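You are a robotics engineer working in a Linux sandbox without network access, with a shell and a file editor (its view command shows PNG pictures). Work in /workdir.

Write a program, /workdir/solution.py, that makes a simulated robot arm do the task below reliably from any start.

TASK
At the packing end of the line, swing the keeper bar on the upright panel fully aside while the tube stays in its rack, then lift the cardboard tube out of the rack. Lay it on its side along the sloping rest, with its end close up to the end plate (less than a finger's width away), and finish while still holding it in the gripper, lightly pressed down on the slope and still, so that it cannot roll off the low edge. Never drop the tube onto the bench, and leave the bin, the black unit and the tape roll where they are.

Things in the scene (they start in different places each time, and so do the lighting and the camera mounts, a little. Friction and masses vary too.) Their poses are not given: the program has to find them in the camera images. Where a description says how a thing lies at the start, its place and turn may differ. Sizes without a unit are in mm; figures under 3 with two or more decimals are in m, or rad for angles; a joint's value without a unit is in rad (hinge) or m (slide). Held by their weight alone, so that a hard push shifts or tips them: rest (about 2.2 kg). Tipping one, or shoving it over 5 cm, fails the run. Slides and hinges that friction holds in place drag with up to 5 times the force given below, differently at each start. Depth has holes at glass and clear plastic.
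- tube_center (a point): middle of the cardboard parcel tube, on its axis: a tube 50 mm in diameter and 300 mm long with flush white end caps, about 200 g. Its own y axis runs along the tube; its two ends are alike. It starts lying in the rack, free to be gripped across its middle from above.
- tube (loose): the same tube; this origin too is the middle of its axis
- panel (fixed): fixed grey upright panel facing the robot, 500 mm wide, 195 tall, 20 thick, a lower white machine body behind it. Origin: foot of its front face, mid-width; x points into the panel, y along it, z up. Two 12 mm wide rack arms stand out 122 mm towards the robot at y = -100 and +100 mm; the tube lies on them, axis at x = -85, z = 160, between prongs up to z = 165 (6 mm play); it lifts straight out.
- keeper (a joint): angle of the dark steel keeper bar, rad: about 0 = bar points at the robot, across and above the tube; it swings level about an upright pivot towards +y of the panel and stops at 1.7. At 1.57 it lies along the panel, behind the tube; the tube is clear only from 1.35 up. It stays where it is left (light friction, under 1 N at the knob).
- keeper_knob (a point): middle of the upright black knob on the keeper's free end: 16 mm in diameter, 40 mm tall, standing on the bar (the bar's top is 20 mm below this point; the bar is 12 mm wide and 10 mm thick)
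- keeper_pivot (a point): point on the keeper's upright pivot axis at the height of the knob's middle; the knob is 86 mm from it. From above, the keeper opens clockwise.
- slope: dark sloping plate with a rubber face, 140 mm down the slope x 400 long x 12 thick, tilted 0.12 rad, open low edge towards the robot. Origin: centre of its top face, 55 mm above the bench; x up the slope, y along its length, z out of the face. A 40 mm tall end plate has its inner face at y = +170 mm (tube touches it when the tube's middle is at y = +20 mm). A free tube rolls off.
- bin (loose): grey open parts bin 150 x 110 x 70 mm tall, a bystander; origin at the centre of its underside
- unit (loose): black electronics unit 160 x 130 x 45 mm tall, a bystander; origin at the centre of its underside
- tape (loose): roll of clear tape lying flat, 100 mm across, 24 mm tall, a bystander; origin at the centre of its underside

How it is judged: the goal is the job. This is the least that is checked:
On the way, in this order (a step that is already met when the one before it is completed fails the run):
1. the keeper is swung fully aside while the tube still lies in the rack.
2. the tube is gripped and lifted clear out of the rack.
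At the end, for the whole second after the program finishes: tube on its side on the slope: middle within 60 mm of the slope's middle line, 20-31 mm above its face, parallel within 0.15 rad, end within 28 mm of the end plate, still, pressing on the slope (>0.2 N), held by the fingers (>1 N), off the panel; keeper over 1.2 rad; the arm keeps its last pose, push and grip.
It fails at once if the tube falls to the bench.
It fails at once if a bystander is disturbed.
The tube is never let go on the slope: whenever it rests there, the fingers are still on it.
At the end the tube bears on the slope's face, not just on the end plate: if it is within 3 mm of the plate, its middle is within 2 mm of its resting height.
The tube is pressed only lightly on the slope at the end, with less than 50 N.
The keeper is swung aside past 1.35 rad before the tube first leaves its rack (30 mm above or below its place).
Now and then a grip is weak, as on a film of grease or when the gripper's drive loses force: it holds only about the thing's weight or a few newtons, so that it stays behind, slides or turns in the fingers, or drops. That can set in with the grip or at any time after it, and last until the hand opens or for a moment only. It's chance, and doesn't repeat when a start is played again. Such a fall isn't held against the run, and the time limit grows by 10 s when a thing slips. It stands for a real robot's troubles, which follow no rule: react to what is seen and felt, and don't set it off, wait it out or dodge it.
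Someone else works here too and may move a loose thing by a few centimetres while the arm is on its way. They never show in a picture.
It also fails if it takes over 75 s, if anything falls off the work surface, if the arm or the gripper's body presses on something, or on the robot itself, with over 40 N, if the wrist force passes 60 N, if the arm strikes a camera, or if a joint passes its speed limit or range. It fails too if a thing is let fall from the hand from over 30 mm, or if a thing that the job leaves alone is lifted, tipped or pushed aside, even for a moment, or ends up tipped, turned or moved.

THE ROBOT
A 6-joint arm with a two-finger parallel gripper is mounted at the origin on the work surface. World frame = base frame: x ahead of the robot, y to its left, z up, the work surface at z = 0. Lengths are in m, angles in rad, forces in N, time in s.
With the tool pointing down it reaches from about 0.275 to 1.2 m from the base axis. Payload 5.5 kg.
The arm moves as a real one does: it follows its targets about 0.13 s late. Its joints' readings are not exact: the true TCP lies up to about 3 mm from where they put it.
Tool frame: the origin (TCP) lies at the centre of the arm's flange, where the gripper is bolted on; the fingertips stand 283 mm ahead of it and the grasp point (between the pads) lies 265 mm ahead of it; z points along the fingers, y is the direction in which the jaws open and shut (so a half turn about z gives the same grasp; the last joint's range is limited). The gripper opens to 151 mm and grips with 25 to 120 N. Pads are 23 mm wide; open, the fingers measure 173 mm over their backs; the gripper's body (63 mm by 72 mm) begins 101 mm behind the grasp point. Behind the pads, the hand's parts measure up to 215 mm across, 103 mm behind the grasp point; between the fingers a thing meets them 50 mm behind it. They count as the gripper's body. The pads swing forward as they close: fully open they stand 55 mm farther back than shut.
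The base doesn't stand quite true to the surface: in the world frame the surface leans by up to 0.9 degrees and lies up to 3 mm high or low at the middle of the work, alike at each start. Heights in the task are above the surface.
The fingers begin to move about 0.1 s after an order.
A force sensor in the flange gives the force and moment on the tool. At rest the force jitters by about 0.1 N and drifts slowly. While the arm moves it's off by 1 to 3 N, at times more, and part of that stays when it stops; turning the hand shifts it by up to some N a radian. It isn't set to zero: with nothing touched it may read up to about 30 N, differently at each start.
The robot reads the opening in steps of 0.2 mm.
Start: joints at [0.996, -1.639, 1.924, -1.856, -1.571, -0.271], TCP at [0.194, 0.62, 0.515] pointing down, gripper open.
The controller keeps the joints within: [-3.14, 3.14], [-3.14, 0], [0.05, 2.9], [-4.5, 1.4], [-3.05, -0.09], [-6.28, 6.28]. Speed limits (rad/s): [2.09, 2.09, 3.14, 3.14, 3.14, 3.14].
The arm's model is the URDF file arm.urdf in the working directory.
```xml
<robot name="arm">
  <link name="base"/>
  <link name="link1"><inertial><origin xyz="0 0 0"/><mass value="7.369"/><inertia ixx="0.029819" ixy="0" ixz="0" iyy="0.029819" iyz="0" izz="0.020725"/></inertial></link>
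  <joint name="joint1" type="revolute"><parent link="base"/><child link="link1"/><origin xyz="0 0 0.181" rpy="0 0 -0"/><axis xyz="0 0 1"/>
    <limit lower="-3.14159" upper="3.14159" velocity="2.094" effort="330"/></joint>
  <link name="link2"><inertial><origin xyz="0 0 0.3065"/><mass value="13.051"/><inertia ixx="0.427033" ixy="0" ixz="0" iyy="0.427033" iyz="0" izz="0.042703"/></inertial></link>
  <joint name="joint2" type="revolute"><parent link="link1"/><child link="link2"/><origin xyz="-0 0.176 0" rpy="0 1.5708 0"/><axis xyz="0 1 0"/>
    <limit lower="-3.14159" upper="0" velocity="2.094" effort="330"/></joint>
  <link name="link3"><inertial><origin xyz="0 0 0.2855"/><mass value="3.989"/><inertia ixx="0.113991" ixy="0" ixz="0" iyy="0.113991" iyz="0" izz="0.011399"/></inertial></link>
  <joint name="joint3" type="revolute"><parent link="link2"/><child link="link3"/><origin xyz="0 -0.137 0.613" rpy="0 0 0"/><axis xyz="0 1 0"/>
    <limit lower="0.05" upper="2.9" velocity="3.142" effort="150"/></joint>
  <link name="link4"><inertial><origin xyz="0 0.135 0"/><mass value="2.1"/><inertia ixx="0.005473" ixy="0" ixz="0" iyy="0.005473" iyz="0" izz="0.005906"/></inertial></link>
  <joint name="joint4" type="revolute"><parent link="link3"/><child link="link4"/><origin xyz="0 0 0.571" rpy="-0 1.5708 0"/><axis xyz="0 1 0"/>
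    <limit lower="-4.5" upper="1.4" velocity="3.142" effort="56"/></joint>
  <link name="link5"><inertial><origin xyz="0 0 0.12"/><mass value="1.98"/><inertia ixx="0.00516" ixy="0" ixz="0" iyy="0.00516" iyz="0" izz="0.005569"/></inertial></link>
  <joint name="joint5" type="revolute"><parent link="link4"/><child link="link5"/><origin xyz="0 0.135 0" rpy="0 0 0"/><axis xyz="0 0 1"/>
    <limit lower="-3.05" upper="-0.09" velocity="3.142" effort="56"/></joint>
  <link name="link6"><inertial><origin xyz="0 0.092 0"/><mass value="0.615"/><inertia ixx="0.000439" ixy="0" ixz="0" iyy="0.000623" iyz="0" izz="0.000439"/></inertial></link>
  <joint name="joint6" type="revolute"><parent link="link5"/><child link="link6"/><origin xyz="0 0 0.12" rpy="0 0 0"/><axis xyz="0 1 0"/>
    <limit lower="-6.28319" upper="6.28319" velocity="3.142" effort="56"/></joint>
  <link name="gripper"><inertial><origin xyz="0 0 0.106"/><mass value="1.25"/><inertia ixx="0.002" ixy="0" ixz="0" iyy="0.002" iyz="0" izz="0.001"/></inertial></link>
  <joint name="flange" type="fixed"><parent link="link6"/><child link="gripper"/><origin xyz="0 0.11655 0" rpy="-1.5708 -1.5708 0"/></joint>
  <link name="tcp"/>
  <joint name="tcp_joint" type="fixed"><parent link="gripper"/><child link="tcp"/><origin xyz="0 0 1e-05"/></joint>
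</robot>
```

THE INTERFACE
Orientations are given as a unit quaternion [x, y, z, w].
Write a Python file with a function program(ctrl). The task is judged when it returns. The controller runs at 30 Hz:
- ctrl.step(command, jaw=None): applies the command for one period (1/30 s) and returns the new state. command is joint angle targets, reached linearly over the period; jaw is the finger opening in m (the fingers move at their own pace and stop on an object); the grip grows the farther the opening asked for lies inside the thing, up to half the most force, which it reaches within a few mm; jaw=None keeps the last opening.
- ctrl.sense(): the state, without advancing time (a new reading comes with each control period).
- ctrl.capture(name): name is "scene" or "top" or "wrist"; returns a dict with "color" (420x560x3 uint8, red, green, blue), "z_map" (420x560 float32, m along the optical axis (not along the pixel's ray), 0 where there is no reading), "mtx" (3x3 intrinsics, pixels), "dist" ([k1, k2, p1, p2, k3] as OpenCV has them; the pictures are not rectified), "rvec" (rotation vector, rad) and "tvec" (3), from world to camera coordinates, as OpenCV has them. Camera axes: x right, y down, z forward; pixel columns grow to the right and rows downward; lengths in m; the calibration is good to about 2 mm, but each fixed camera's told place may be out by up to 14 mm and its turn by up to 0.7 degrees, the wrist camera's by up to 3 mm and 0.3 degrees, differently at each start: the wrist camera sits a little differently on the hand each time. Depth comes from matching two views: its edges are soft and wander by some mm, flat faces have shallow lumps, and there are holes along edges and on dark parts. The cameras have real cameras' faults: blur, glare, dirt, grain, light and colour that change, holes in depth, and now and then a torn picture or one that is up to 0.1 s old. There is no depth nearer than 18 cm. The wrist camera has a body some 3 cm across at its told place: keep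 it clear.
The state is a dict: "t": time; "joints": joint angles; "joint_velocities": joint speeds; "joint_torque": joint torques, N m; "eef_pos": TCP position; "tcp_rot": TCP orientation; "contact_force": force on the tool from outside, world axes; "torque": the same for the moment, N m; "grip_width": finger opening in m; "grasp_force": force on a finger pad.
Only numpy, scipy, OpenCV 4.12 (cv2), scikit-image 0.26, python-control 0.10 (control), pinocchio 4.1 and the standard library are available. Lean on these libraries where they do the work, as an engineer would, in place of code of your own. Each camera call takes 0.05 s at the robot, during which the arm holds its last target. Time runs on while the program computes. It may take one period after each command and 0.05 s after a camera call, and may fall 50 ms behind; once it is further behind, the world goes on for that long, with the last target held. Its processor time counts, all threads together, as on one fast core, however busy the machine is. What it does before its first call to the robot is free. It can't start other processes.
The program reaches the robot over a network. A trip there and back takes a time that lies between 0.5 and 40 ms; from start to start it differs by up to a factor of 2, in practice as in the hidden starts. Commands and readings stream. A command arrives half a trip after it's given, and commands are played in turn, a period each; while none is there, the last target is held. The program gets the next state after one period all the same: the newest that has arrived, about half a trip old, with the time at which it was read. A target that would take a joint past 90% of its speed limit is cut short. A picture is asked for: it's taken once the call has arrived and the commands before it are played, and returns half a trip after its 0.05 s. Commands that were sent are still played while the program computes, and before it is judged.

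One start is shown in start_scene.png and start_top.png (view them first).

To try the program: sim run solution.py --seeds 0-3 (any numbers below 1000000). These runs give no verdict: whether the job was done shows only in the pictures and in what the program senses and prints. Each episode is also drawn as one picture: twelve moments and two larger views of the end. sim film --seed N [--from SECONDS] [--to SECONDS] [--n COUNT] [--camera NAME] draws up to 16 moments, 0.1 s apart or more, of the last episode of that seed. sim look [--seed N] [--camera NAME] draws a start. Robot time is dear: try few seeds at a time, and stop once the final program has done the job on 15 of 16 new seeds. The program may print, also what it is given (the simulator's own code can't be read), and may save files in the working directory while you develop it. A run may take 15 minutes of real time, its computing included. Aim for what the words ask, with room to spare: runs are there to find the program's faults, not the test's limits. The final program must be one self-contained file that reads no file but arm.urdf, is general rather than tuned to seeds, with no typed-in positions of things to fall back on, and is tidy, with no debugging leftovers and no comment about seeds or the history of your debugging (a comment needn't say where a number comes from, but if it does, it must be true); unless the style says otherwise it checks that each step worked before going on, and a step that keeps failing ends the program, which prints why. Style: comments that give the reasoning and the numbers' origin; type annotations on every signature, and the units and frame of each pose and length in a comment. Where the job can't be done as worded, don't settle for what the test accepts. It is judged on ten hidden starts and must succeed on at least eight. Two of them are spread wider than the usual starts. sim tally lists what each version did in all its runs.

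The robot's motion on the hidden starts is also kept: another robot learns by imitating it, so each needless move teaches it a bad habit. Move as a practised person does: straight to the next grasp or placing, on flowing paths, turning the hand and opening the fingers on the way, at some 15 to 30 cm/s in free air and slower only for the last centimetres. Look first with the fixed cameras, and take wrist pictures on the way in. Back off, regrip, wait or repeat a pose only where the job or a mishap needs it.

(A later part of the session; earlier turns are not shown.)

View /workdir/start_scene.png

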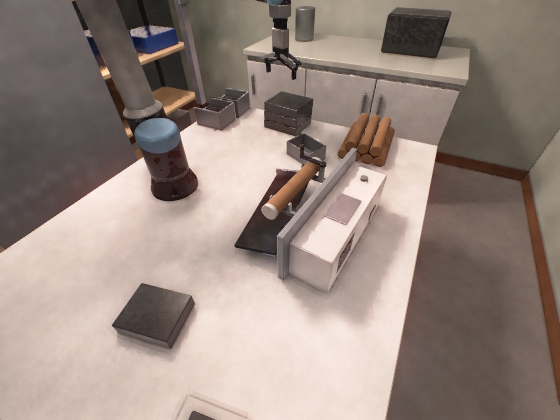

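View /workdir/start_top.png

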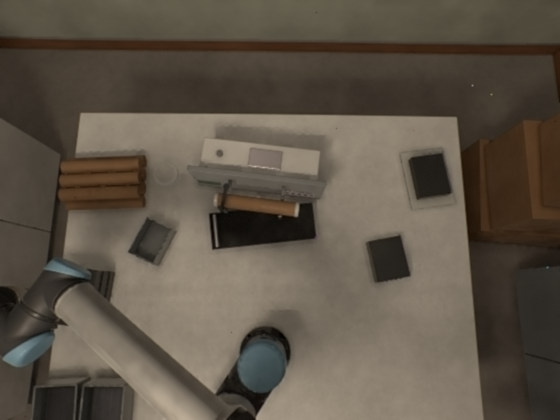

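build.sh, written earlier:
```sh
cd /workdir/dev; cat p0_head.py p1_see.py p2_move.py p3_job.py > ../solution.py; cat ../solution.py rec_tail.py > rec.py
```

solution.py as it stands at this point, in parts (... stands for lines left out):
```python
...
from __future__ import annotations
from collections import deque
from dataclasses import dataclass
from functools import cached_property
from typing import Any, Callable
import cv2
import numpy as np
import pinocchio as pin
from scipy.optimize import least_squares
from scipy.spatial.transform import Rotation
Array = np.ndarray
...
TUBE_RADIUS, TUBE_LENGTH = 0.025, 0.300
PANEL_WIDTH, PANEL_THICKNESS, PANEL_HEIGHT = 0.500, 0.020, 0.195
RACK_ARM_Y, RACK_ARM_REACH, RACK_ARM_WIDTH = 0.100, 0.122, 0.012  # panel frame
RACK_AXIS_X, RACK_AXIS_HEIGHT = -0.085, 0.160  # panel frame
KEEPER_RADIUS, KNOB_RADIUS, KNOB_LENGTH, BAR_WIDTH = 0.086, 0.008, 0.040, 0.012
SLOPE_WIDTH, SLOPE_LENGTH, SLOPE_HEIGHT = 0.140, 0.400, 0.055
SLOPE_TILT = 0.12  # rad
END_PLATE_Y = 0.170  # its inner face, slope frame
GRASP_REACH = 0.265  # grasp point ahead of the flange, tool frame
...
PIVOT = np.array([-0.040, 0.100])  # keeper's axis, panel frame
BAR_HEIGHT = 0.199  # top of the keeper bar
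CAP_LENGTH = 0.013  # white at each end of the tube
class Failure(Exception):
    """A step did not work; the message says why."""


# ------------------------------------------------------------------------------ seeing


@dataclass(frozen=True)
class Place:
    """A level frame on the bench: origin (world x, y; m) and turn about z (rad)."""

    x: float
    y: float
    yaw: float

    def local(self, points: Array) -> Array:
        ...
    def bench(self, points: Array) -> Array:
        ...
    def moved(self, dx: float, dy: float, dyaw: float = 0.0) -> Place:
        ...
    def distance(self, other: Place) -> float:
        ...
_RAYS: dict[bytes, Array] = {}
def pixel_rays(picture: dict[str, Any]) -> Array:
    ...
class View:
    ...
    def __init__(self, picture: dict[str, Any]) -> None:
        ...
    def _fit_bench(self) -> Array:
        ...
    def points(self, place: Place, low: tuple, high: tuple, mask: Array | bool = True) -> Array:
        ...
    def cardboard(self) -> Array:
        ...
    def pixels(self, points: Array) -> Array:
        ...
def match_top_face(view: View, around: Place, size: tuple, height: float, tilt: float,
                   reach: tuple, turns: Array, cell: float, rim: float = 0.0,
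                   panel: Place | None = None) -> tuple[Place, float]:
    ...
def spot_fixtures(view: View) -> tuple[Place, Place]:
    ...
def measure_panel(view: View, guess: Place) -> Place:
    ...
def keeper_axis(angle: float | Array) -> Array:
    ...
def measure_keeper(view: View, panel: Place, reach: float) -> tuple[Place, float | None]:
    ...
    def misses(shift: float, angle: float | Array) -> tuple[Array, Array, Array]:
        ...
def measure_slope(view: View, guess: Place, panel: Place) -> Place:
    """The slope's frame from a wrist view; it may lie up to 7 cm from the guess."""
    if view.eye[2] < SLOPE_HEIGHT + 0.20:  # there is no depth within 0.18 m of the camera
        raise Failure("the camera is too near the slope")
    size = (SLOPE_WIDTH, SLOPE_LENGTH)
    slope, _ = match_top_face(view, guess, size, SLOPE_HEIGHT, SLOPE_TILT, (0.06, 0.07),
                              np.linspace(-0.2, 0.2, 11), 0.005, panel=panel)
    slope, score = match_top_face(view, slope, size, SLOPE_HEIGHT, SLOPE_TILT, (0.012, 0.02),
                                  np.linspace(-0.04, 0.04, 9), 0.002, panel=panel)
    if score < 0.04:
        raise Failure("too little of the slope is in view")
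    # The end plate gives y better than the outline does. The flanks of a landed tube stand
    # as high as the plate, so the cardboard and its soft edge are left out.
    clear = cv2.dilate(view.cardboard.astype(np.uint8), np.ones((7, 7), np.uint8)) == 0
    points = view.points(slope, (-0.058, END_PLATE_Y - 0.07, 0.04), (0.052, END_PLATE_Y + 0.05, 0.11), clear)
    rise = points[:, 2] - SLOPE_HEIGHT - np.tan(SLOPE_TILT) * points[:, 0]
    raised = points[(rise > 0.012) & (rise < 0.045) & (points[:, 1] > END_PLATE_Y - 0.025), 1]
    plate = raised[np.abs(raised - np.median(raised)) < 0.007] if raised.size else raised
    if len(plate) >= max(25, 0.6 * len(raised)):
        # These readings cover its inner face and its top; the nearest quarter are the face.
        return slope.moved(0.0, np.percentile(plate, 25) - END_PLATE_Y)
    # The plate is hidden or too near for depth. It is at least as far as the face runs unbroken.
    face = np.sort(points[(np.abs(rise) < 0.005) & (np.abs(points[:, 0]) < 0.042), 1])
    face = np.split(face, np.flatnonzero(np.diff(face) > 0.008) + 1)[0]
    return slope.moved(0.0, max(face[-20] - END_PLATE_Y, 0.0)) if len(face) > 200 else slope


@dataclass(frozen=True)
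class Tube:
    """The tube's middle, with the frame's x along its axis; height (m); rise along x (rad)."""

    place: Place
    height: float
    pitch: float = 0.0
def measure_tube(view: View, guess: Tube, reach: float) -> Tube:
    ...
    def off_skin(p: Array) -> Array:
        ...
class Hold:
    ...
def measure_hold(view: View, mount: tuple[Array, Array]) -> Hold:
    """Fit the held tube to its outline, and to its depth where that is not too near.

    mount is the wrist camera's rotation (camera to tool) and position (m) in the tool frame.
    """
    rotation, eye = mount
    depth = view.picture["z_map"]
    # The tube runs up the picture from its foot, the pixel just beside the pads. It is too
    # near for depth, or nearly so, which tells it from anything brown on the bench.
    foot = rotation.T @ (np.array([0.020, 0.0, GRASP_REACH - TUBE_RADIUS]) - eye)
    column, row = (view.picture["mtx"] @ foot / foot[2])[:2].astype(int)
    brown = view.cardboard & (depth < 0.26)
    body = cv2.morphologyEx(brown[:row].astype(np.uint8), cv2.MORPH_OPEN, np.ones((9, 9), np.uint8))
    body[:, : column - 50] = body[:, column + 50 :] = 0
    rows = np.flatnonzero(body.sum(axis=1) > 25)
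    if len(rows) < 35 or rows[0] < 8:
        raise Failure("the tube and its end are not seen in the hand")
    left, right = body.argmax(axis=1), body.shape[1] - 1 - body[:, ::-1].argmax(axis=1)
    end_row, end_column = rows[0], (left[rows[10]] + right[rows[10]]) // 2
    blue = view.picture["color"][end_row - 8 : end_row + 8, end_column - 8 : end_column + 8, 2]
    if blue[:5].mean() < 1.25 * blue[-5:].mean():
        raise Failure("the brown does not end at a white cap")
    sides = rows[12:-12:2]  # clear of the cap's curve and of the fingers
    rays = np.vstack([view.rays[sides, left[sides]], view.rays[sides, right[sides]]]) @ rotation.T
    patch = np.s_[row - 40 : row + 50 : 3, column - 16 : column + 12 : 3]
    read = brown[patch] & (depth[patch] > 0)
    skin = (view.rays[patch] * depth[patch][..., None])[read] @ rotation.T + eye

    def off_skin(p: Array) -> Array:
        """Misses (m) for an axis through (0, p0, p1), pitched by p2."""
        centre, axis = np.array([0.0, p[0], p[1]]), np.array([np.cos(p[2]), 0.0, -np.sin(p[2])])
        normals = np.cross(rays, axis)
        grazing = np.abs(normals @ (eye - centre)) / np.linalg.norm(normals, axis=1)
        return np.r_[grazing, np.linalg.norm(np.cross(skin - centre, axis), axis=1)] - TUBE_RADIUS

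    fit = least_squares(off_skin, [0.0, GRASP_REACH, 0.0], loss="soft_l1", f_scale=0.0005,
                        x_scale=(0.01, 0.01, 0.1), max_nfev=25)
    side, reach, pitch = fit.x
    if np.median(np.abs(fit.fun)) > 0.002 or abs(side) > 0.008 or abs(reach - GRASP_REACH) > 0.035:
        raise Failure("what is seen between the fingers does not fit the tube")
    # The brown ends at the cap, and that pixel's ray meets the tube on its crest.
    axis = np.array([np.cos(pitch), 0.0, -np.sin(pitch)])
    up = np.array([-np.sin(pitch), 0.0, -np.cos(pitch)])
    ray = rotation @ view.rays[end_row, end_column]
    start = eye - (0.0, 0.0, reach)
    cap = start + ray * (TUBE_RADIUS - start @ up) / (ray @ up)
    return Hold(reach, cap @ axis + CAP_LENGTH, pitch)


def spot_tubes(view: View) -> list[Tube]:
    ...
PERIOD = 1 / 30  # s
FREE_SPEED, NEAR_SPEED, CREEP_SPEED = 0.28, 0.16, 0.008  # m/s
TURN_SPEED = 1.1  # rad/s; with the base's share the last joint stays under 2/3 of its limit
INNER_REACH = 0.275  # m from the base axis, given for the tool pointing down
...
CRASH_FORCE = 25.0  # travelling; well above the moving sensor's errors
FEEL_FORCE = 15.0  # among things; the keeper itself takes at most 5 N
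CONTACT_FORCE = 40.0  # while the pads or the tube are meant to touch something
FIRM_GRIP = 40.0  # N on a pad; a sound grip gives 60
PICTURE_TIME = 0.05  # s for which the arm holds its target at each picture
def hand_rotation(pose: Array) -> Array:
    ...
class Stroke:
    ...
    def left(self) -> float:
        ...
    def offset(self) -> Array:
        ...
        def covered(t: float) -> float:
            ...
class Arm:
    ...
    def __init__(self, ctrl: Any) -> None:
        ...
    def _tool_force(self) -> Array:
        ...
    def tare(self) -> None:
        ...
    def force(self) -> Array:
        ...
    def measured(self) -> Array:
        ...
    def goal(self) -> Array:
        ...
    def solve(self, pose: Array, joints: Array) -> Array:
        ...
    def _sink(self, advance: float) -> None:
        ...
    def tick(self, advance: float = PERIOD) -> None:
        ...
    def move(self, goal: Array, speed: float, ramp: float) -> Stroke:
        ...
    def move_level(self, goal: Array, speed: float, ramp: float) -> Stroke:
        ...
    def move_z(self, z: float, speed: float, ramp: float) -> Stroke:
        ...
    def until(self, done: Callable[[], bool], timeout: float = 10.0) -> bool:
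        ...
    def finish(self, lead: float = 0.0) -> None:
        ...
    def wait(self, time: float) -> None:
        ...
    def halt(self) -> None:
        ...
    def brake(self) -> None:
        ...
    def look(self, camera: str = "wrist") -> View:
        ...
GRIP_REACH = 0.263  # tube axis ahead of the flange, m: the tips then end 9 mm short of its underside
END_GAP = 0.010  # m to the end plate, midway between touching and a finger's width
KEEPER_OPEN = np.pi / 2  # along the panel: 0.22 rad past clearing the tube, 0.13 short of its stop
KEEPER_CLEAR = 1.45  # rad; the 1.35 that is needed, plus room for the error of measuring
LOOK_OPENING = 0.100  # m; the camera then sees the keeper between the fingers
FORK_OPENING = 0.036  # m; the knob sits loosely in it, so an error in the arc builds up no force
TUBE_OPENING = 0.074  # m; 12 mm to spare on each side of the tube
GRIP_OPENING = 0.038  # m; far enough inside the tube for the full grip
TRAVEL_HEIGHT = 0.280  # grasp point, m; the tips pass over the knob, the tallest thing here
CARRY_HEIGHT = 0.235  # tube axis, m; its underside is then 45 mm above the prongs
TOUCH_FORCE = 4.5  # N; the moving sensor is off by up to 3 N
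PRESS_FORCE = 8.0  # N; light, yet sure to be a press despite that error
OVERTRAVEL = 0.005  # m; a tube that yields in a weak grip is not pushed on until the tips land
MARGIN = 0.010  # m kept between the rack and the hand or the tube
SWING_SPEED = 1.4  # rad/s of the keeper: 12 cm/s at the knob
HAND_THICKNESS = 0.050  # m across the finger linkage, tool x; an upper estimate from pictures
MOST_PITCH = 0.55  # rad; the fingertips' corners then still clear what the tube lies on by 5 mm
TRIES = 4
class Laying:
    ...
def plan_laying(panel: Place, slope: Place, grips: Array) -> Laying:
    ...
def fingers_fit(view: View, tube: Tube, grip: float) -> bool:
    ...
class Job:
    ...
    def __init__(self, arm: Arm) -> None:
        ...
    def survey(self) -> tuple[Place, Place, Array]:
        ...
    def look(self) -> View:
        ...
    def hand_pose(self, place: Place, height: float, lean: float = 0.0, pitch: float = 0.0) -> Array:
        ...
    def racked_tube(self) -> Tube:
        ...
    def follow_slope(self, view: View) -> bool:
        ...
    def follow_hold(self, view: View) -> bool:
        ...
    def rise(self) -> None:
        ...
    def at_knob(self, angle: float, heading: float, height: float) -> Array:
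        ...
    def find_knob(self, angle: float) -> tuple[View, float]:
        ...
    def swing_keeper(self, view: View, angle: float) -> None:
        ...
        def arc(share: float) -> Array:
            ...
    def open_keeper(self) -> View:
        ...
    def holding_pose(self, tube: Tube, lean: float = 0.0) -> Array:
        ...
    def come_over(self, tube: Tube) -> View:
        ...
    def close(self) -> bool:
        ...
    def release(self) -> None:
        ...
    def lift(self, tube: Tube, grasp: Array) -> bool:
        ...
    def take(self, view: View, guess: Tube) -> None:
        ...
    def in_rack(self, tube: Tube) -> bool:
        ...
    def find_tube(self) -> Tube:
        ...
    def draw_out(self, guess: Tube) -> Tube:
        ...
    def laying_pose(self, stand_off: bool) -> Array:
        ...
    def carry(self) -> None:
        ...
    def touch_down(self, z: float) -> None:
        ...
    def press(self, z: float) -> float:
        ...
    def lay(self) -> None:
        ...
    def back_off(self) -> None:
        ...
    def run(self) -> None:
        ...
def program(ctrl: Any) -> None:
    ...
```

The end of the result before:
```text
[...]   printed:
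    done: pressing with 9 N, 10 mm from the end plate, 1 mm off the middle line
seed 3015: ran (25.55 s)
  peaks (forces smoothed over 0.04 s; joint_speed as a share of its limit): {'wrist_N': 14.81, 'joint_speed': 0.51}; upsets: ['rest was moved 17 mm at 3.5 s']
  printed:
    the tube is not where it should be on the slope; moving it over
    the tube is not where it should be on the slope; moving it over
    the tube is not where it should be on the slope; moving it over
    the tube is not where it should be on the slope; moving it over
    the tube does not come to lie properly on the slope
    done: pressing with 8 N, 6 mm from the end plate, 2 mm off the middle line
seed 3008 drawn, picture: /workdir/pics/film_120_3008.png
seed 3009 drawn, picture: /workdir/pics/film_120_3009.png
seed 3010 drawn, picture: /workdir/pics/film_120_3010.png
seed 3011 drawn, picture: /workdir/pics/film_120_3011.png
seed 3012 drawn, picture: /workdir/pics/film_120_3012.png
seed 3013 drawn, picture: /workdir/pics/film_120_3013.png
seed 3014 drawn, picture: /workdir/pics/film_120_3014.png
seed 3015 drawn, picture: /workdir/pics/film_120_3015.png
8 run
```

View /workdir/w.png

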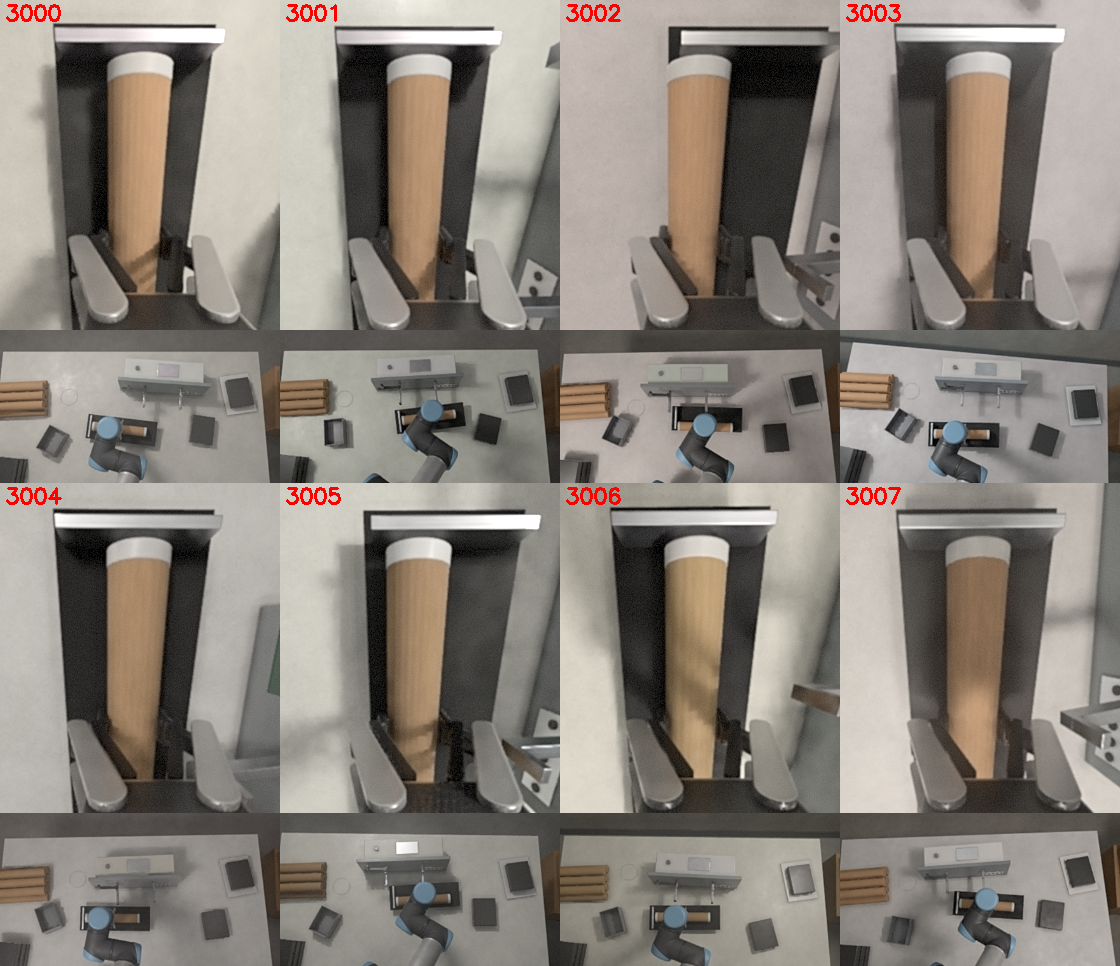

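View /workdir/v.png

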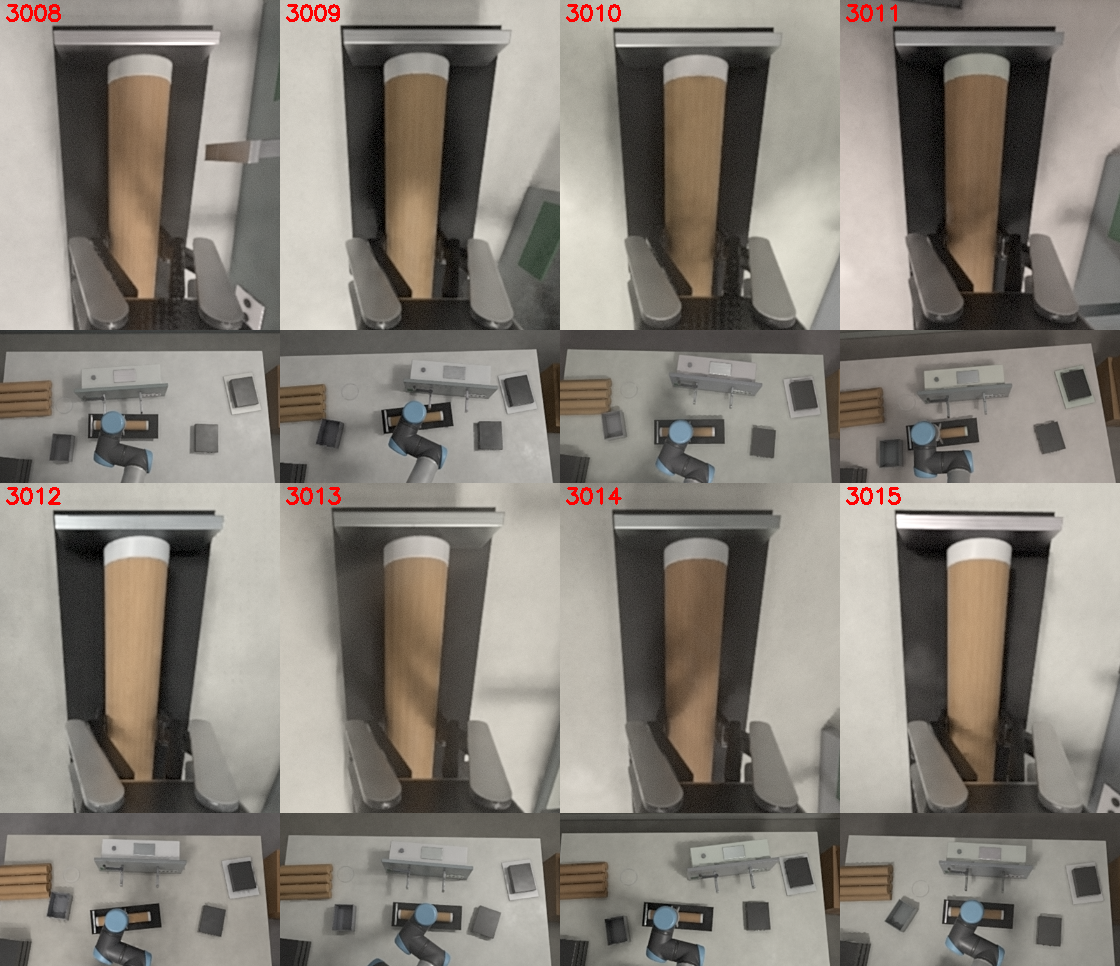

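```bash
cd /workdir && sim run dev/rec.py --seeds 3015,3012; sim film --seed 3009 --from 6.5 --to 12.5 --n 12 --camera scene; sim film --seed 3010 --from 6.5 --to 12.5 --n 12 --camera scene
```

```text
seed 3015: ran (25.55 s)
  peaks (forces smoothed over 0.04 s; joint_speed as a share of its limit): {'wrist_N': 14.81, 'joint_speed': 0.51}; upsets: ['rest was moved 17 mm at 3.5 s']
  printed:
    cpu 0.1 0.1083
        measure_keeper (Place(x=0.7072, y=-0.0613, yaw=-0.0616), -0.0203)
        measure_slope Place(x=0.4895, y=-0.0171, yaw=-0.0700)
        measure_keeper (Place(x=0.7084, y=-0.0657, yaw=-0.0585), 1.5750)
        measure_tube Tube(place=Place(x=0.6247, y=-0.0478, yaw=1.5150), height=0.1592, pitch=0.0022)
        measure_slope Place(x=0.4761, y=-0.0230, yaw=-0.0700)
        measure_hold Hold(reach=0.2636, end=0.1492, pitch=-0.0067)
        measure_slope Place(x=0.4719, y=-0.0258, yaw=-0.0700)
        measure_hold Hold(reach=0.2637, end=0.1491, pitch=-0.0018)
        measure_slope Place(x=0.4719, y=-0.0254, yaw=-0.0700)
        measure_hold Hold(reach=0.2636, end=0.1491, pitch=-0.0045)
        plan Laying(up_slope=0.0000, lean=0.1200, grip=0.0009, stand_off=0.0000) rel [-0.2383  0.0364]
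        measure_hold Hold(reach=0.2637, end=0.1653, pitch=0.0167)
        measure_slope Place(x=0.4733, y=-0.0294, yaw=-0.0600)
    the tube is not where it should be on the slope; moving it over
        measure_hold Hold(reach=0.2635, end=0.1488, pitch=0.0108)
        measure_slope Place(x=0.4739, y=-0.0194, yaw=-0.0600)
    the tube is not where it should be on the slope; moving it over
        measure_hold Hold(reach=0.2637, end=0.1489, pitch=0.0133)
        measure_slope Place(x=0.4731, y=-0.0288, yaw=-0.0600)
    the tube is not where it should be on the slope; moving it over
        measure_hold Hold(reach=0.2636, end=0.1683, pitch=0.0128)
        measure_slope Place(x=0.4727, y=-0.0293, yaw=-0.0600)
    the tube is not where it should be on the slope; moving it over
    the tube does not come to lie properly on the slope
        measure_hold Hold(reach=0.2636, end=0.1492, pitch=-0.0057)
        measure_slope Place(x=0.4759, y=-0.0263, yaw=-0.0600)
        measure_slope Place(x=0.4749, y=-0.0262, yaw=-0.0600)
        measure_hold Hold(reach=0.2636, end=0.1491, pitch=-0.0062)
        measure_slope Place(x=0.4729, y=-0.0257, yaw=-0.0600)
        measure_hold Hold(reach=0.2638, end=0.1490, pitch=0.0045)
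        plan Laying(up_slope=0.0000, lean=0.1200, grip=0.0010, stand_off=0.0000) rel [-0.2374  0.0362]
        measure_hold Hold(reach=0.2636, end=0.1489, pitch=0.0118)
        measure_slope Place(x=0.4745, y=-0.0296, yaw=-0.0600)
    done: pressing with 8 N, 6 mm from the end plate, 2 mm off the middle line
        final [-0.0016  0.0037 -0.0004  0.      0.     -0.    ] [-2.823   1.2321  8.4362] 62.74194896221161
    rec 75851
seed 3012: ran (13.04 s)
  peaks (forces smoothed over 0.04 s; joint_speed as a share of its limit): {'wrist_N': 25.49, 'joint_speed': 0.5}
  printed:
        measure_keeper (Place(x=0.7118, y=-0.0516, yaw=-0.0457), 0.1944)
        measure_slope Place(x=0.4240, y=0.0365, yaw=0.0900)
        measure_keeper (Place(x=0.7112, y=-0.0479, yaw=-0.0463), 1.5560)
        measure_tube Tube(place=Place(x=0.6270, y=-0.0380, yaw=1.5235), height=0.1606, pitch=0.0011)
        measure_slope Place(x=0.4237, y=0.0397, yaw=0.0900)
        measure_hold Hold(reach=0.2629, end=0.1495, pitch=-0.0008)
        measure_slope Place(x=0.4198, y=0.0378, yaw=0.0900)
        measure_hold Hold(reach=0.2629, end=0.1501, pitch=0.0021)
        measure_slope Place(x=0.4199, y=0.0372, yaw=0.0900)
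        measure_hold Hold(reach=0.2630, end=0.1494, pitch=0.0099)
        plan Laying(up_slope=0.0000, lean=0.1200, grip=0.0006, stand_off=0.0000) rel [-0.2963  0.0814]
        measure_hold Hold(reach=0.2614, end=0.1499, pitch=0.0251)
        measure_slope Place(x=0.4237, y=0.0358, yaw=0.1000)
    done: pressing with 9 N, 8 mm from the end plate, 2 mm off the middle line
        final [-0.0030   0.0017  0.0006 -0.0099  0.0018  0.0243] [-2.2468  0.5986  7.3551] 62.165277153253555
    rec 10268
seed 3012 drawn, picture: /workdir/pics/film_122_3012.png
seed 3015 drawn, picture: /workdir/pics/film_122_3015.png
2 run
picture: /workdir/pics/part_3_3009.png
picture: /workdir/pics/part_4_3010.png
```

```bash
cd /workdir && cat > dev/t12.py <<'E'
import sys,os;os.chdir('/workdir');sys.path.insert(0,'/workdir')
from solution import *
import pickle
log,pics=pickle.load(open(f'data/r{sys.argv[1]}.pkl','rb'))
rows=[]
for i in map(int,sys.argv[2:]):
    n,s,im=pics[i];v=View(im)
    c=im['color'][...,::-1]
    m=(v.cardboard[...,None]*np.array([0,0,255])).astype(np.uint8)
    d=cv2.applyColorMap(np.clip((im['z_map']-.17)/.15*255,0,255).astype(np.uint8),cv2.COLORMAP_JET);d[im['z_map']==0]=0
    sl=np.s_[0:150,200:420]
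    rows.append(cv2.resize(np.hstack([c[sl],cv2.addWeighted(c,.6,m,.4,0)[sl],d[sl]]),None,fx=2,fy=2,interpolation=cv2.INTER_NEAREST))
    print(i,n,s['t'],v.plane)
    print(im['color'][30:85:2,308].tolist())
cv2.imwrite('w.png',np.vstack(rows))
print([(i,n,round(s['t'],1)) for i,(n,s,_) in enumerate(pics)])
E
python3 dev/t12.py 75851 6 7 8 10; cat dev/t11.py
```

View /workdir/w.png

View /workdir/pics/part_3_3009.png

View /workdir/pics/part_4_3010.png

```text
6 wrist 9.35 [0.00015448 0.0064778  0.00363735]
[[159, 162, 142], [158, 162, 141], [157, 159, 140], [156, 158, 138], [155, 157, 137], [153, 156, 136], [155, 157, 137], [156, 158, 137], [153, 156, 136], [153, 156, 136], [153, 155, 135], [163, 163, 143], [182, 183, 164], [183, 186, 166], [181, 183, 165], [181, 183, 165], [180, 182, 164], [179, 180, 163], [179, 181, 163], [179, 182, 164], [157, 156, 140], [109, 96, 74], [103, 81, 51], [103, 81, 48], [102, 79, 45], [99, 77, 45], [98, 76, 44], [97, 75, 43]]
7 wrist 11.4 [0.00037641 0.00638311 0.0035966 ]
[[129, 125, 112], [127, 125, 115], [126, 124, 114], [134, 133, 124], [134, 133, 124], [137, 140, 133], [72, 74, 73], [36, 34, 31], [44, 39, 34], [45, 39, 33], [52, 43, 31], [157, 150, 130], [197, 197, 176], [196, 197, 178], [196, 198, 180], [197, 198, 180], [198, 201, 181], [202, 204, 185], [204, 205, 187], [210, 213, 194], [185, 182, 165], [122, 105, 80], [128, 102, 66], [128, 100, 61], [126, 99, 61], [126, 99, 61], [125, 99, 61], [122, 97, 59]]
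8 wrist 13.6167 [0.00040344 0.00614378 0.00359539]
[[14, 14, 12], [13, 13, 12], [15, 15, 13], [15, 15, 13], [13, 12, 10], [12, 11, 8], [13, 12, 8], [19, 16, 13], [23, 21, 18], [23, 20, 15], [31, 23, 14], [143, 136, 120], [181, 181, 162], [181, 183, 166], [185, 187, 170], [187, 189, 171], [191, 194, 175], [195, 197, 179], [198, 202, 182], [208, 211, 193], [187, 186, 168], [126, 110, 86], [132, 106, 71], [132, 105, 66], [133, 106, 67], [133, 106, 67], [133, 106, 67], [130, 104, 66]]
10 wrist 18.1583 [0.00027564 0.00641399 0.00362213]
[[114, 113, 104], [110, 109, 100], [107, 107, 98], [112, 113, 109], [37, 37, 37], [22, 20, 18], [21, 18, 13], [20, 18, 13], [18, 14, 11], [18, 12, 7], [21, 13, 5], [111, 105, 90], [143, 143, 126], [144, 145, 130], [145, 147, 132], [149, 150, 135], [152, 155, 138], [158, 159, 143], [164, 165, 149], [173, 176, 160], [155, 152, 137], [106, 91, 68], [112, 89, 56], [115, 90, 54], [117, 92, 56], [119, 95, 57], [121, 96, 59], [124, 98, 60]]
[(0, 'wrist', 0.0), (1, 'top', 0.1), (2, 'wrist', 3.0), (3, 'wrist', 6.2), (4, 'wrist', 7.8), (5, 'wrist', 8.9), (6, 'wrist', 9.3), (7, 'wrist', 11.4), (8, 'wrist', 13.6), (9, 'wrist', 15.9), (10, 'wrist', 18.2), (11, 'wrist', 20.4), (12, 'wrist', 21.4), (13, 'wrist', 22.0), (14, 'wrist', 24.1)]
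import sys,os;os.chdir('/workdir');sys.path.insert(0,'/workdir')
import pickle,glob,numpy as np,types
src=open('solution.py').read()
for shift in (.07,.078,.085):   # widening the window stands in for a flank that reaches further
  m=types.ModuleType('m');sys.modules['m']=m;exec(src.replace('END_PLATE_Y - 0.07,',f'END_PLATE_Y - {shift},'),m.__dict__);out=[]
  for f in glob.glob('data/r*')+sorted(glob.glob('data/old/r*')):
    log,pics=pickle.load(open(f,'rb'))
    if len(pics)>9:continue
    p,s=m.spot_fixtures(m.View(pics[1][2]));v=m.View(pics[2][2]);p=m.measure_panel(v,p)
    for i in(2,-3,-2):s=m.measure_slope(m.View(pics[i][2]),s,p)
    e=m.measure_slope(m.View(pics[-1][2]),s,p);out.append(round(1e3*s.local([e.x,e.y])[1]))
  print(shift,out)
```

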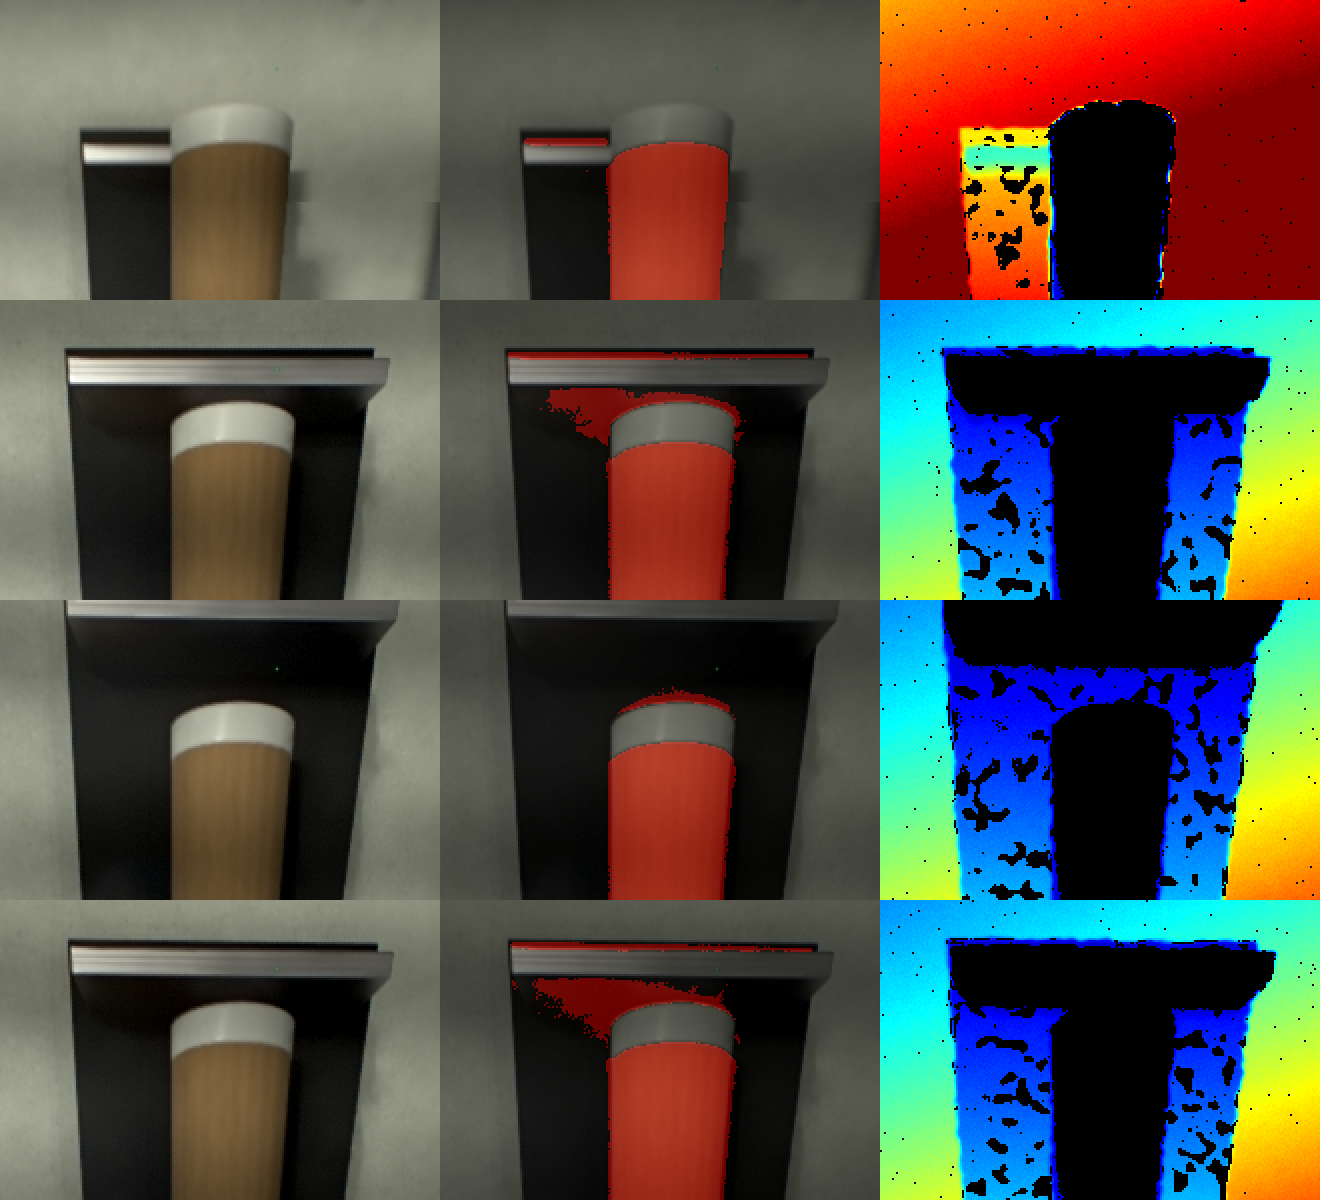

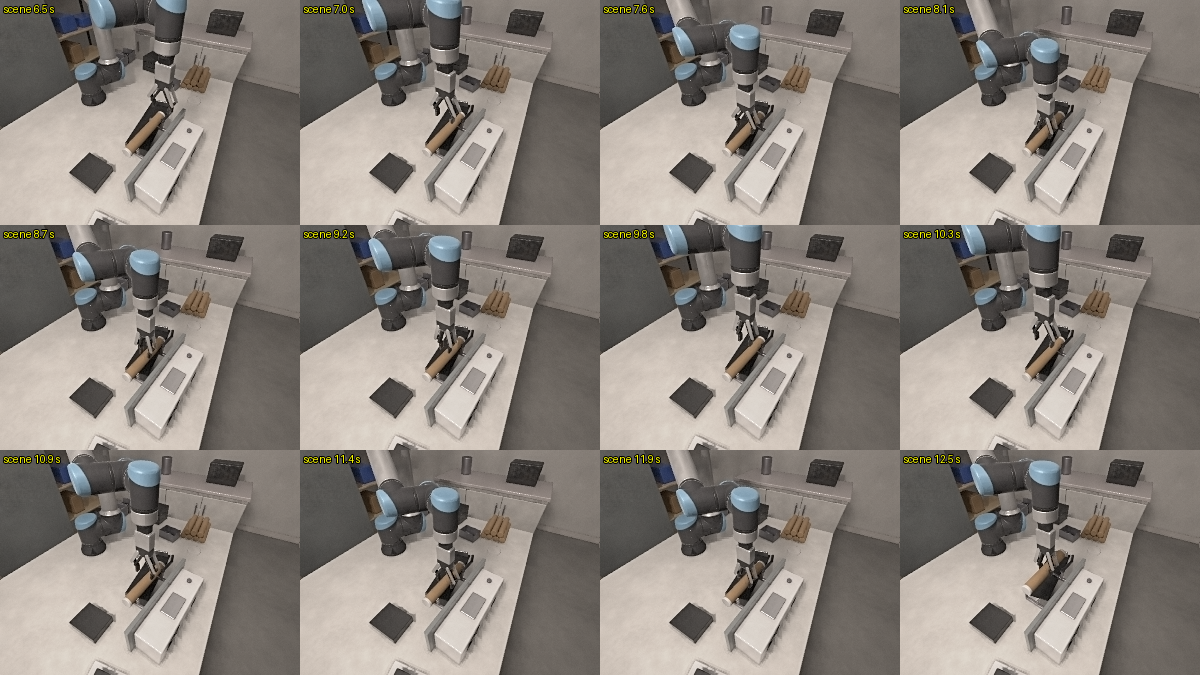

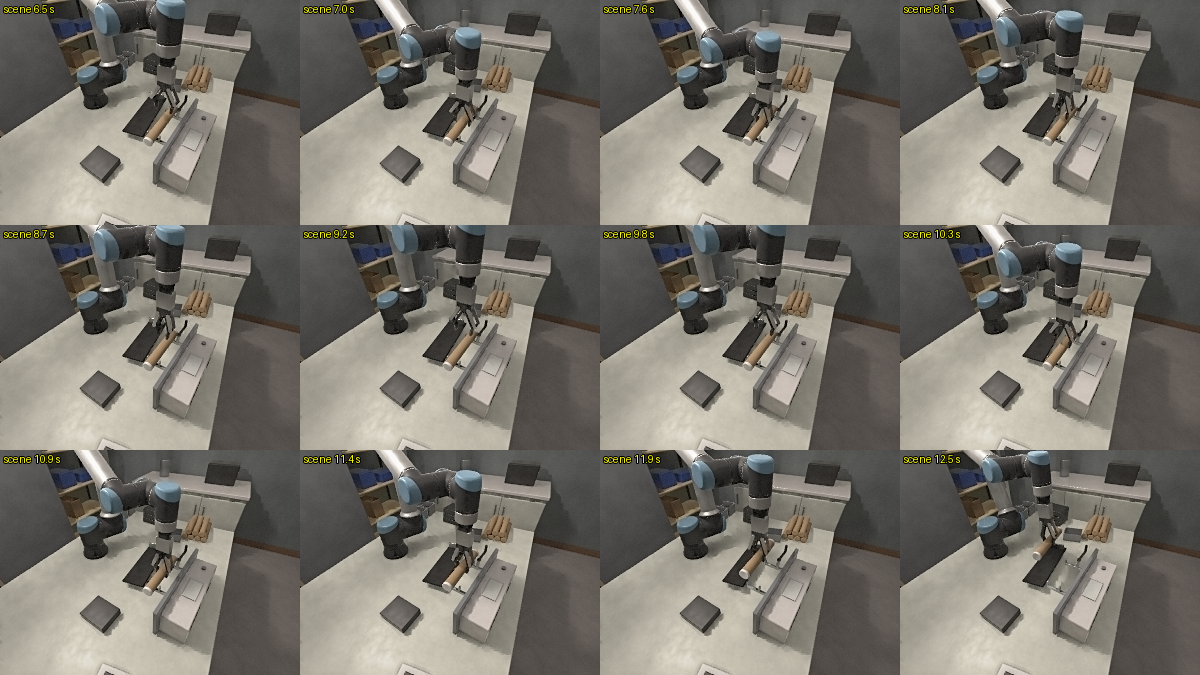

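```bash
cd /workdir && cat > dev/t13.py <<'E'
import sys,os;os.chdir('/workdir');sys.path.insert(0,'/workdir')
from solution import *
import pickle,glob
size=(SLOPE_WIDTH,SLOPE_LENGTH)
def parts(view,guess,panel,ref):
    s,_=match_top_face(view,guess,size,SLOPE_HEIGHT,SLOPE_TILT,(0.06,0.07),np.linspace(-.2,.2,11),.005,panel=panel)
    s2,_=match_top_face(view,s,size,SLOPE_HEIGHT,SLOPE_TILT,(0.012,0.02),np.linspace(-.04,.04,9),.002,panel=panel)
    pts=view.points(ref,(-0.058,END_PLATE_Y-.07,.04),(.052,END_PLATE_Y+.05,.11))
    rise=pts[:,2]-SLOPE_HEIGHT-np.tan(SLOPE_TILT)*pts[:,0]
    face=np.sort(pts[(abs(rise)<.005)&(abs(pts[:,0])<.042),1]);face=np.split(face,np.flatnonzero(np.diff(face)>.008)+1)[0]
    e=measure_slope(view,guess,panel)
    y=lambda a:round(1e3*ref.local([a.x,a.y])[1],1)
    px=view.pixels(ref.bench([[0,.17,.055]]))
    dz=(np.array([*ref.bench([0,.17]),.055+view.plane[2]])-view.eye)@view.rotation[2]
    return y(s),y(s2),round(1e3*(face[-20]-.17),1) if len(face)>20 else None,len(face),int(((rise>.012)&(pts[:,1]>.145)).sum()),'res',y(e),'depth',round(dz,3)
for f in glob.glob('data/r*')+sorted(glob.glob('data/old/r*')):
    log,pics=pickle.load(open(f,'rb'))
    if len(pics)>9 and '75851' not in f:continue
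    p,s=spot_fixtures(View(pics[1][2]));v=View(pics[2][2]);p=measure_panel(v,p)
    for i in((2,5,6) if '75851' in f else (2,-3,-2)):s=measure_slope(View(pics[i][2]),s,p)
    for i in ((7,8,9,10,14) if '75851' in f else (-1,)): print(f[-10:],i,*parts(View(pics[i][2]),s,p,s))
E
python3 dev/t13.py
```

```text
r58934.pkl -1 -19.8 -3.8 0.2 1530 5 res 0.5 depth 0.193
r75851.pkl 7 -19.8 -3.8 -0.4 1645 5 res -3.8 depth 0.192
r75851.pkl 8 -14.8 -0.8 0.1 2859 0 res 0.1 depth 0.186
r75851.pkl 9 -9.8 -3.8 -0.1 1478 41 res -2.8 depth 0.194
r75851.pkl 10 -19.8 -5.8 -0.4 1598 3 res -1.6 depth 0.191
r75851.pkl 14 -19.8 -5.8 -0.5 1638 10 res -5.8 depth 0.192
r74796.pkl -1 -19.8 -3.9 0.4 1856 2 res 1.1 depth 0.193
r66166.pkl -1 -19.8 -1.8 -0.0 1718 10 res -0.0 depth 0.194
r89534.pkl -1 -19.8 -3.8 0.1 1667 3 res -0.0 depth 0.19
r78535.pkl -1 -19.8 -5.8 0.3 1797 6 res 0.3 depth 0.192
r84855.pkl -1 -9.8 -3.8 -0.4 1438 364 res -1.2 depth 0.203
r78187.pkl -1 -19.8 -3.8 0.0 1711 54 res -0.8 depth 0.195
r10268.pkl -1 -19.8 -5.8 -1.1 1629 3 res -1.7 depth 0.189
/r4220.pkl -1 -19.8 -3.8 -0.1 1738 15 res -0.1 depth 0.193
r96669.pkl -1 -19.8 -3.8 -0.3 1723 14 res -0.3 depth 0.194
r93921.pkl -1 -15.0 -3.0 0.7 3761 2 res 0.7 depth 0.195
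r91366.pkl -1 -10.0 -2.0 -0.4 1675 49 res -0.9 depth 0.196
r89894.pkl -1 -10.0 -2.0 3.6 4039 0 res 3.6 depth 0.192
r80990.pkl -1 -20.0 -4.0 -0.4 1743 0 res -0.4 depth 0.196
```

```bash
cd /workdir && cp solution.py dev/prev.py && python3 - <<'E'
p='dev/p1_see.py';s=open(p).read()
old=s[s.index("    # The end plate gives y better than the outline does."):s.index("@dataclass(frozen=True)\nclass Tube:")]
new='''
    def near_plate(mask: Array | bool) -> Array:
        """The masked readings round the end plate: x, y (slope frame), rise over the face; m."""
        low, high = (-0.058, END_PLATE_Y - 0.07, 0.04), (0.052, END_PLATE_Y + 0.05, 0.11)
        x, y, height = view.points(slope, low, high, mask).T
        return np.array([x, y, height - SLOPE_HEIGHT - np.tan(SLOPE_TILT) * x])

    # The end plate gives y better than the outline does. The flanks of a landed tube stand
    # as high as the plate, so the cardboard and its soft edge are left out.
    _, y, rise = near_plate(cv2.dilate(view.cardboard.astype(np.uint8), np.ones((7, 7), np.uint8)) == 0)
    raised = y[(rise > 0.012) & (rise < 0.045) & (y > END_PLATE_Y - 0.025)]
    plate = raised[np.abs(raised - np.median(raised)) < 0.007] if raised.size else raised
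    if len(plate) >= max(25, 0.6 * len(raised)):
        # These readings cover its inner face and its top; the nearest quarter are the face.
        return slope.moved(0.0, np.percentile(plate, 25) - END_PLATE_Y)
    # The plate is hidden or too near for depth. It is at least as far as the face runs unbroken.
    x, y, rise = near_plate(True)
    face = np.sort(y[(np.abs(rise) < 0.005) & (np.abs(x) < 0.042)])
    face = np.split(face, np.flatnonzero(np.diff(face) > 0.008) + 1)[0]
    return slope.moved(0.0, max(face[-20] - END_PLATE_Y, 0.0)) if len(face) > 200 else slope


'''
s=s.replace(old,new)
old='''    rows = np.flatnonzero(body.sum(axis=1) > 25)
    if len(rows) < 35 or rows[0] < 8:
        raise Failure("the tube and its end are not seen in the hand")
'''
new='''    rows = np.flatnonzero((body.sum(axis=1) > 25) & body[:, column - 10 : column + 10].any(axis=1))
    # Beyond the cap the end plate may have a brown sheen, but its face spans under 35 rows.
    runs = [run for run in np.split(rows, np.flatnonzero(np.diff(rows) > 5) + 1) if len(run) >= 35]
    if not runs or runs[0][0] < 8:
        raise Failure("the tube and its end are not seen in the hand")
    rows = rows[rows >= runs[0][0]]
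'''
assert old in s
s=s.replace(old,new);open(p,'w').write(s)
E
sh dev/build.sh; python3 dev/t13.py; cat > dev/t14.py <<'E'
import sys,os;os.chdir('/workdir');sys.path[:0]=['/workdir','/workdir/dev']
import solution as N, prev as O, pickle,glob,numpy as np,cv2
from scipy.spatial.transform import Rotation
n=0
for f in glob.glob('data/r*')+sorted(glob.glob('data/old/r*')):
    log,pics=pickle.load(open(f,'rb'))
    _,st,pic=pics[0]
    tt=Rotation.from_quat(st['tcp_rot']).as_matrix().T;tw=cv2.Rodrigues(np.asarray(pic['rvec'],float))[0].T
    mount=tt@tw,tt@(-tw@pic['tvec']-st['eef_pos'])
    for i,(c,s,im) in enumerate(pics):
        if c!='wrist' or s['grasp_force']<20: continue
        r=[]
        for M in (O,N):
            try:h=M.measure_hold(M.View(im),mount);r.append(np.round([h.reach,h.end,h.pitch],4))
            except M.Failure as e:r.append(str(e))
        n+=1
        if isinstance(r[0],str) or isinstance(r[1],str) or abs(r[0]-r[1]).max()>1e-3:print(f,i,r)
print(n)
log,pics=pickle.load(open('data/r75851.pkl','rb'))
p,s=N.spot_fixtures(N.View(pics[1][2]));p=N.measure_panel(N.View(pics[2][2]),p)
for i in (2,5,6):s=N.measure_slope(N.View(pics[i][2]),s,p)
for i in (7,8,9,10,14):
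    v=N.View(pics[i][2]);o=[]
    for d in (-.03,-.015,-.004,0,.004,.015,.03):
        e=N.measure_slope(v,s.moved(0,d),p);o.append(round(1e3*s.local([e.x,e.y])[1],1))
    print(i,np.array(o))
E
python3 dev/t14.py
```

```text
r58934.pkl -1 -19.8 -3.8 0.2 1530 5 res 0.5 depth 0.193
r75851.pkl 7 -19.8 -3.8 -0.4 1645 5 res -0.1 depth 0.192
r75851.pkl 8 -14.8 -0.8 0.1 2859 0 res 0.1 depth 0.186
r75851.pkl 9 -9.8 -3.8 -0.1 1478 41 res -0.1 depth 0.194
r75851.pkl 10 -19.8 -5.8 -0.4 1598 3 res -0.4 depth 0.191
r75851.pkl 14 -19.8 -5.8 -0.5 1638 10 res -0.3 depth 0.192
r74796.pkl -1 -19.8 -3.9 0.4 1856 2 res 1.1 depth 0.193
r66166.pkl -1 -19.8 -1.8 -0.0 1718 10 res -0.0 depth 0.194
r89534.pkl -1 -19.8 -3.8 0.1 1667 3 res -0.0 depth 0.19
r78535.pkl -1 -19.8 -5.8 0.3 1797 6 res 0.3 depth 0.192
r84855.pkl -1 -9.8 -3.8 -0.4 1438 364 res -1.2 depth 0.203
r78187.pkl -1 -19.8 -3.8 0.0 1711 54 res -0.8 depth 0.195
r10268.pkl -1 -19.8 -5.8 -1.1 1629 3 res -1.0 depth 0.189
/r4220.pkl -1 -19.8 -3.8 -0.1 1738 15 res -0.1 depth 0.193
r96669.pkl -1 -19.8 -3.8 -0.3 1723 14 res -0.3 depth 0.194
r93921.pkl -1 -15.0 -3.0 0.7 3761 2 res 0.7 depth 0.195
r91366.pkl -1 -10.0 -2.0 -0.4 1675 49 res -0.9 depth 0.196
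r89894.pkl -1 -10.0 -2.0 3.6 4039 0 res 3.6 depth 0.192
r80990.pkl -1 -20.0 -4.0 -0.4 1743 0 res -0.4 depth 0.196
data/r75851.pkl 7 [array([0.2637, 0.1653, 0.0167]), array([0.2637, 0.1488, 0.0165])]
data/r75851.pkl 10 [array([0.2636, 0.1683, 0.0128]), array([0.2636, 0.1488, 0.0122])]
data/r89954.pkl 5 ['the tube and its end are not seen in the hand', 'the tube and its end are not seen in the hand']
94
7 [-0.3 -0.  -0.1 -0.1 -0.1 -0.3 -0.4]
8 [ 0.3  0.3  0.1  0.1  0.1  0.3 12.2]
9 [ 0.2 -0.1 -0.1 -0.1 -0.1  0.2  0.2]
10 [-0.4 -0.4 -0.4 -0.4 -0.4 -0.3 -0.4]
14 [-0.3  0.9 -0.3 -0.3 -0.6 -0.2 -0.2]
```

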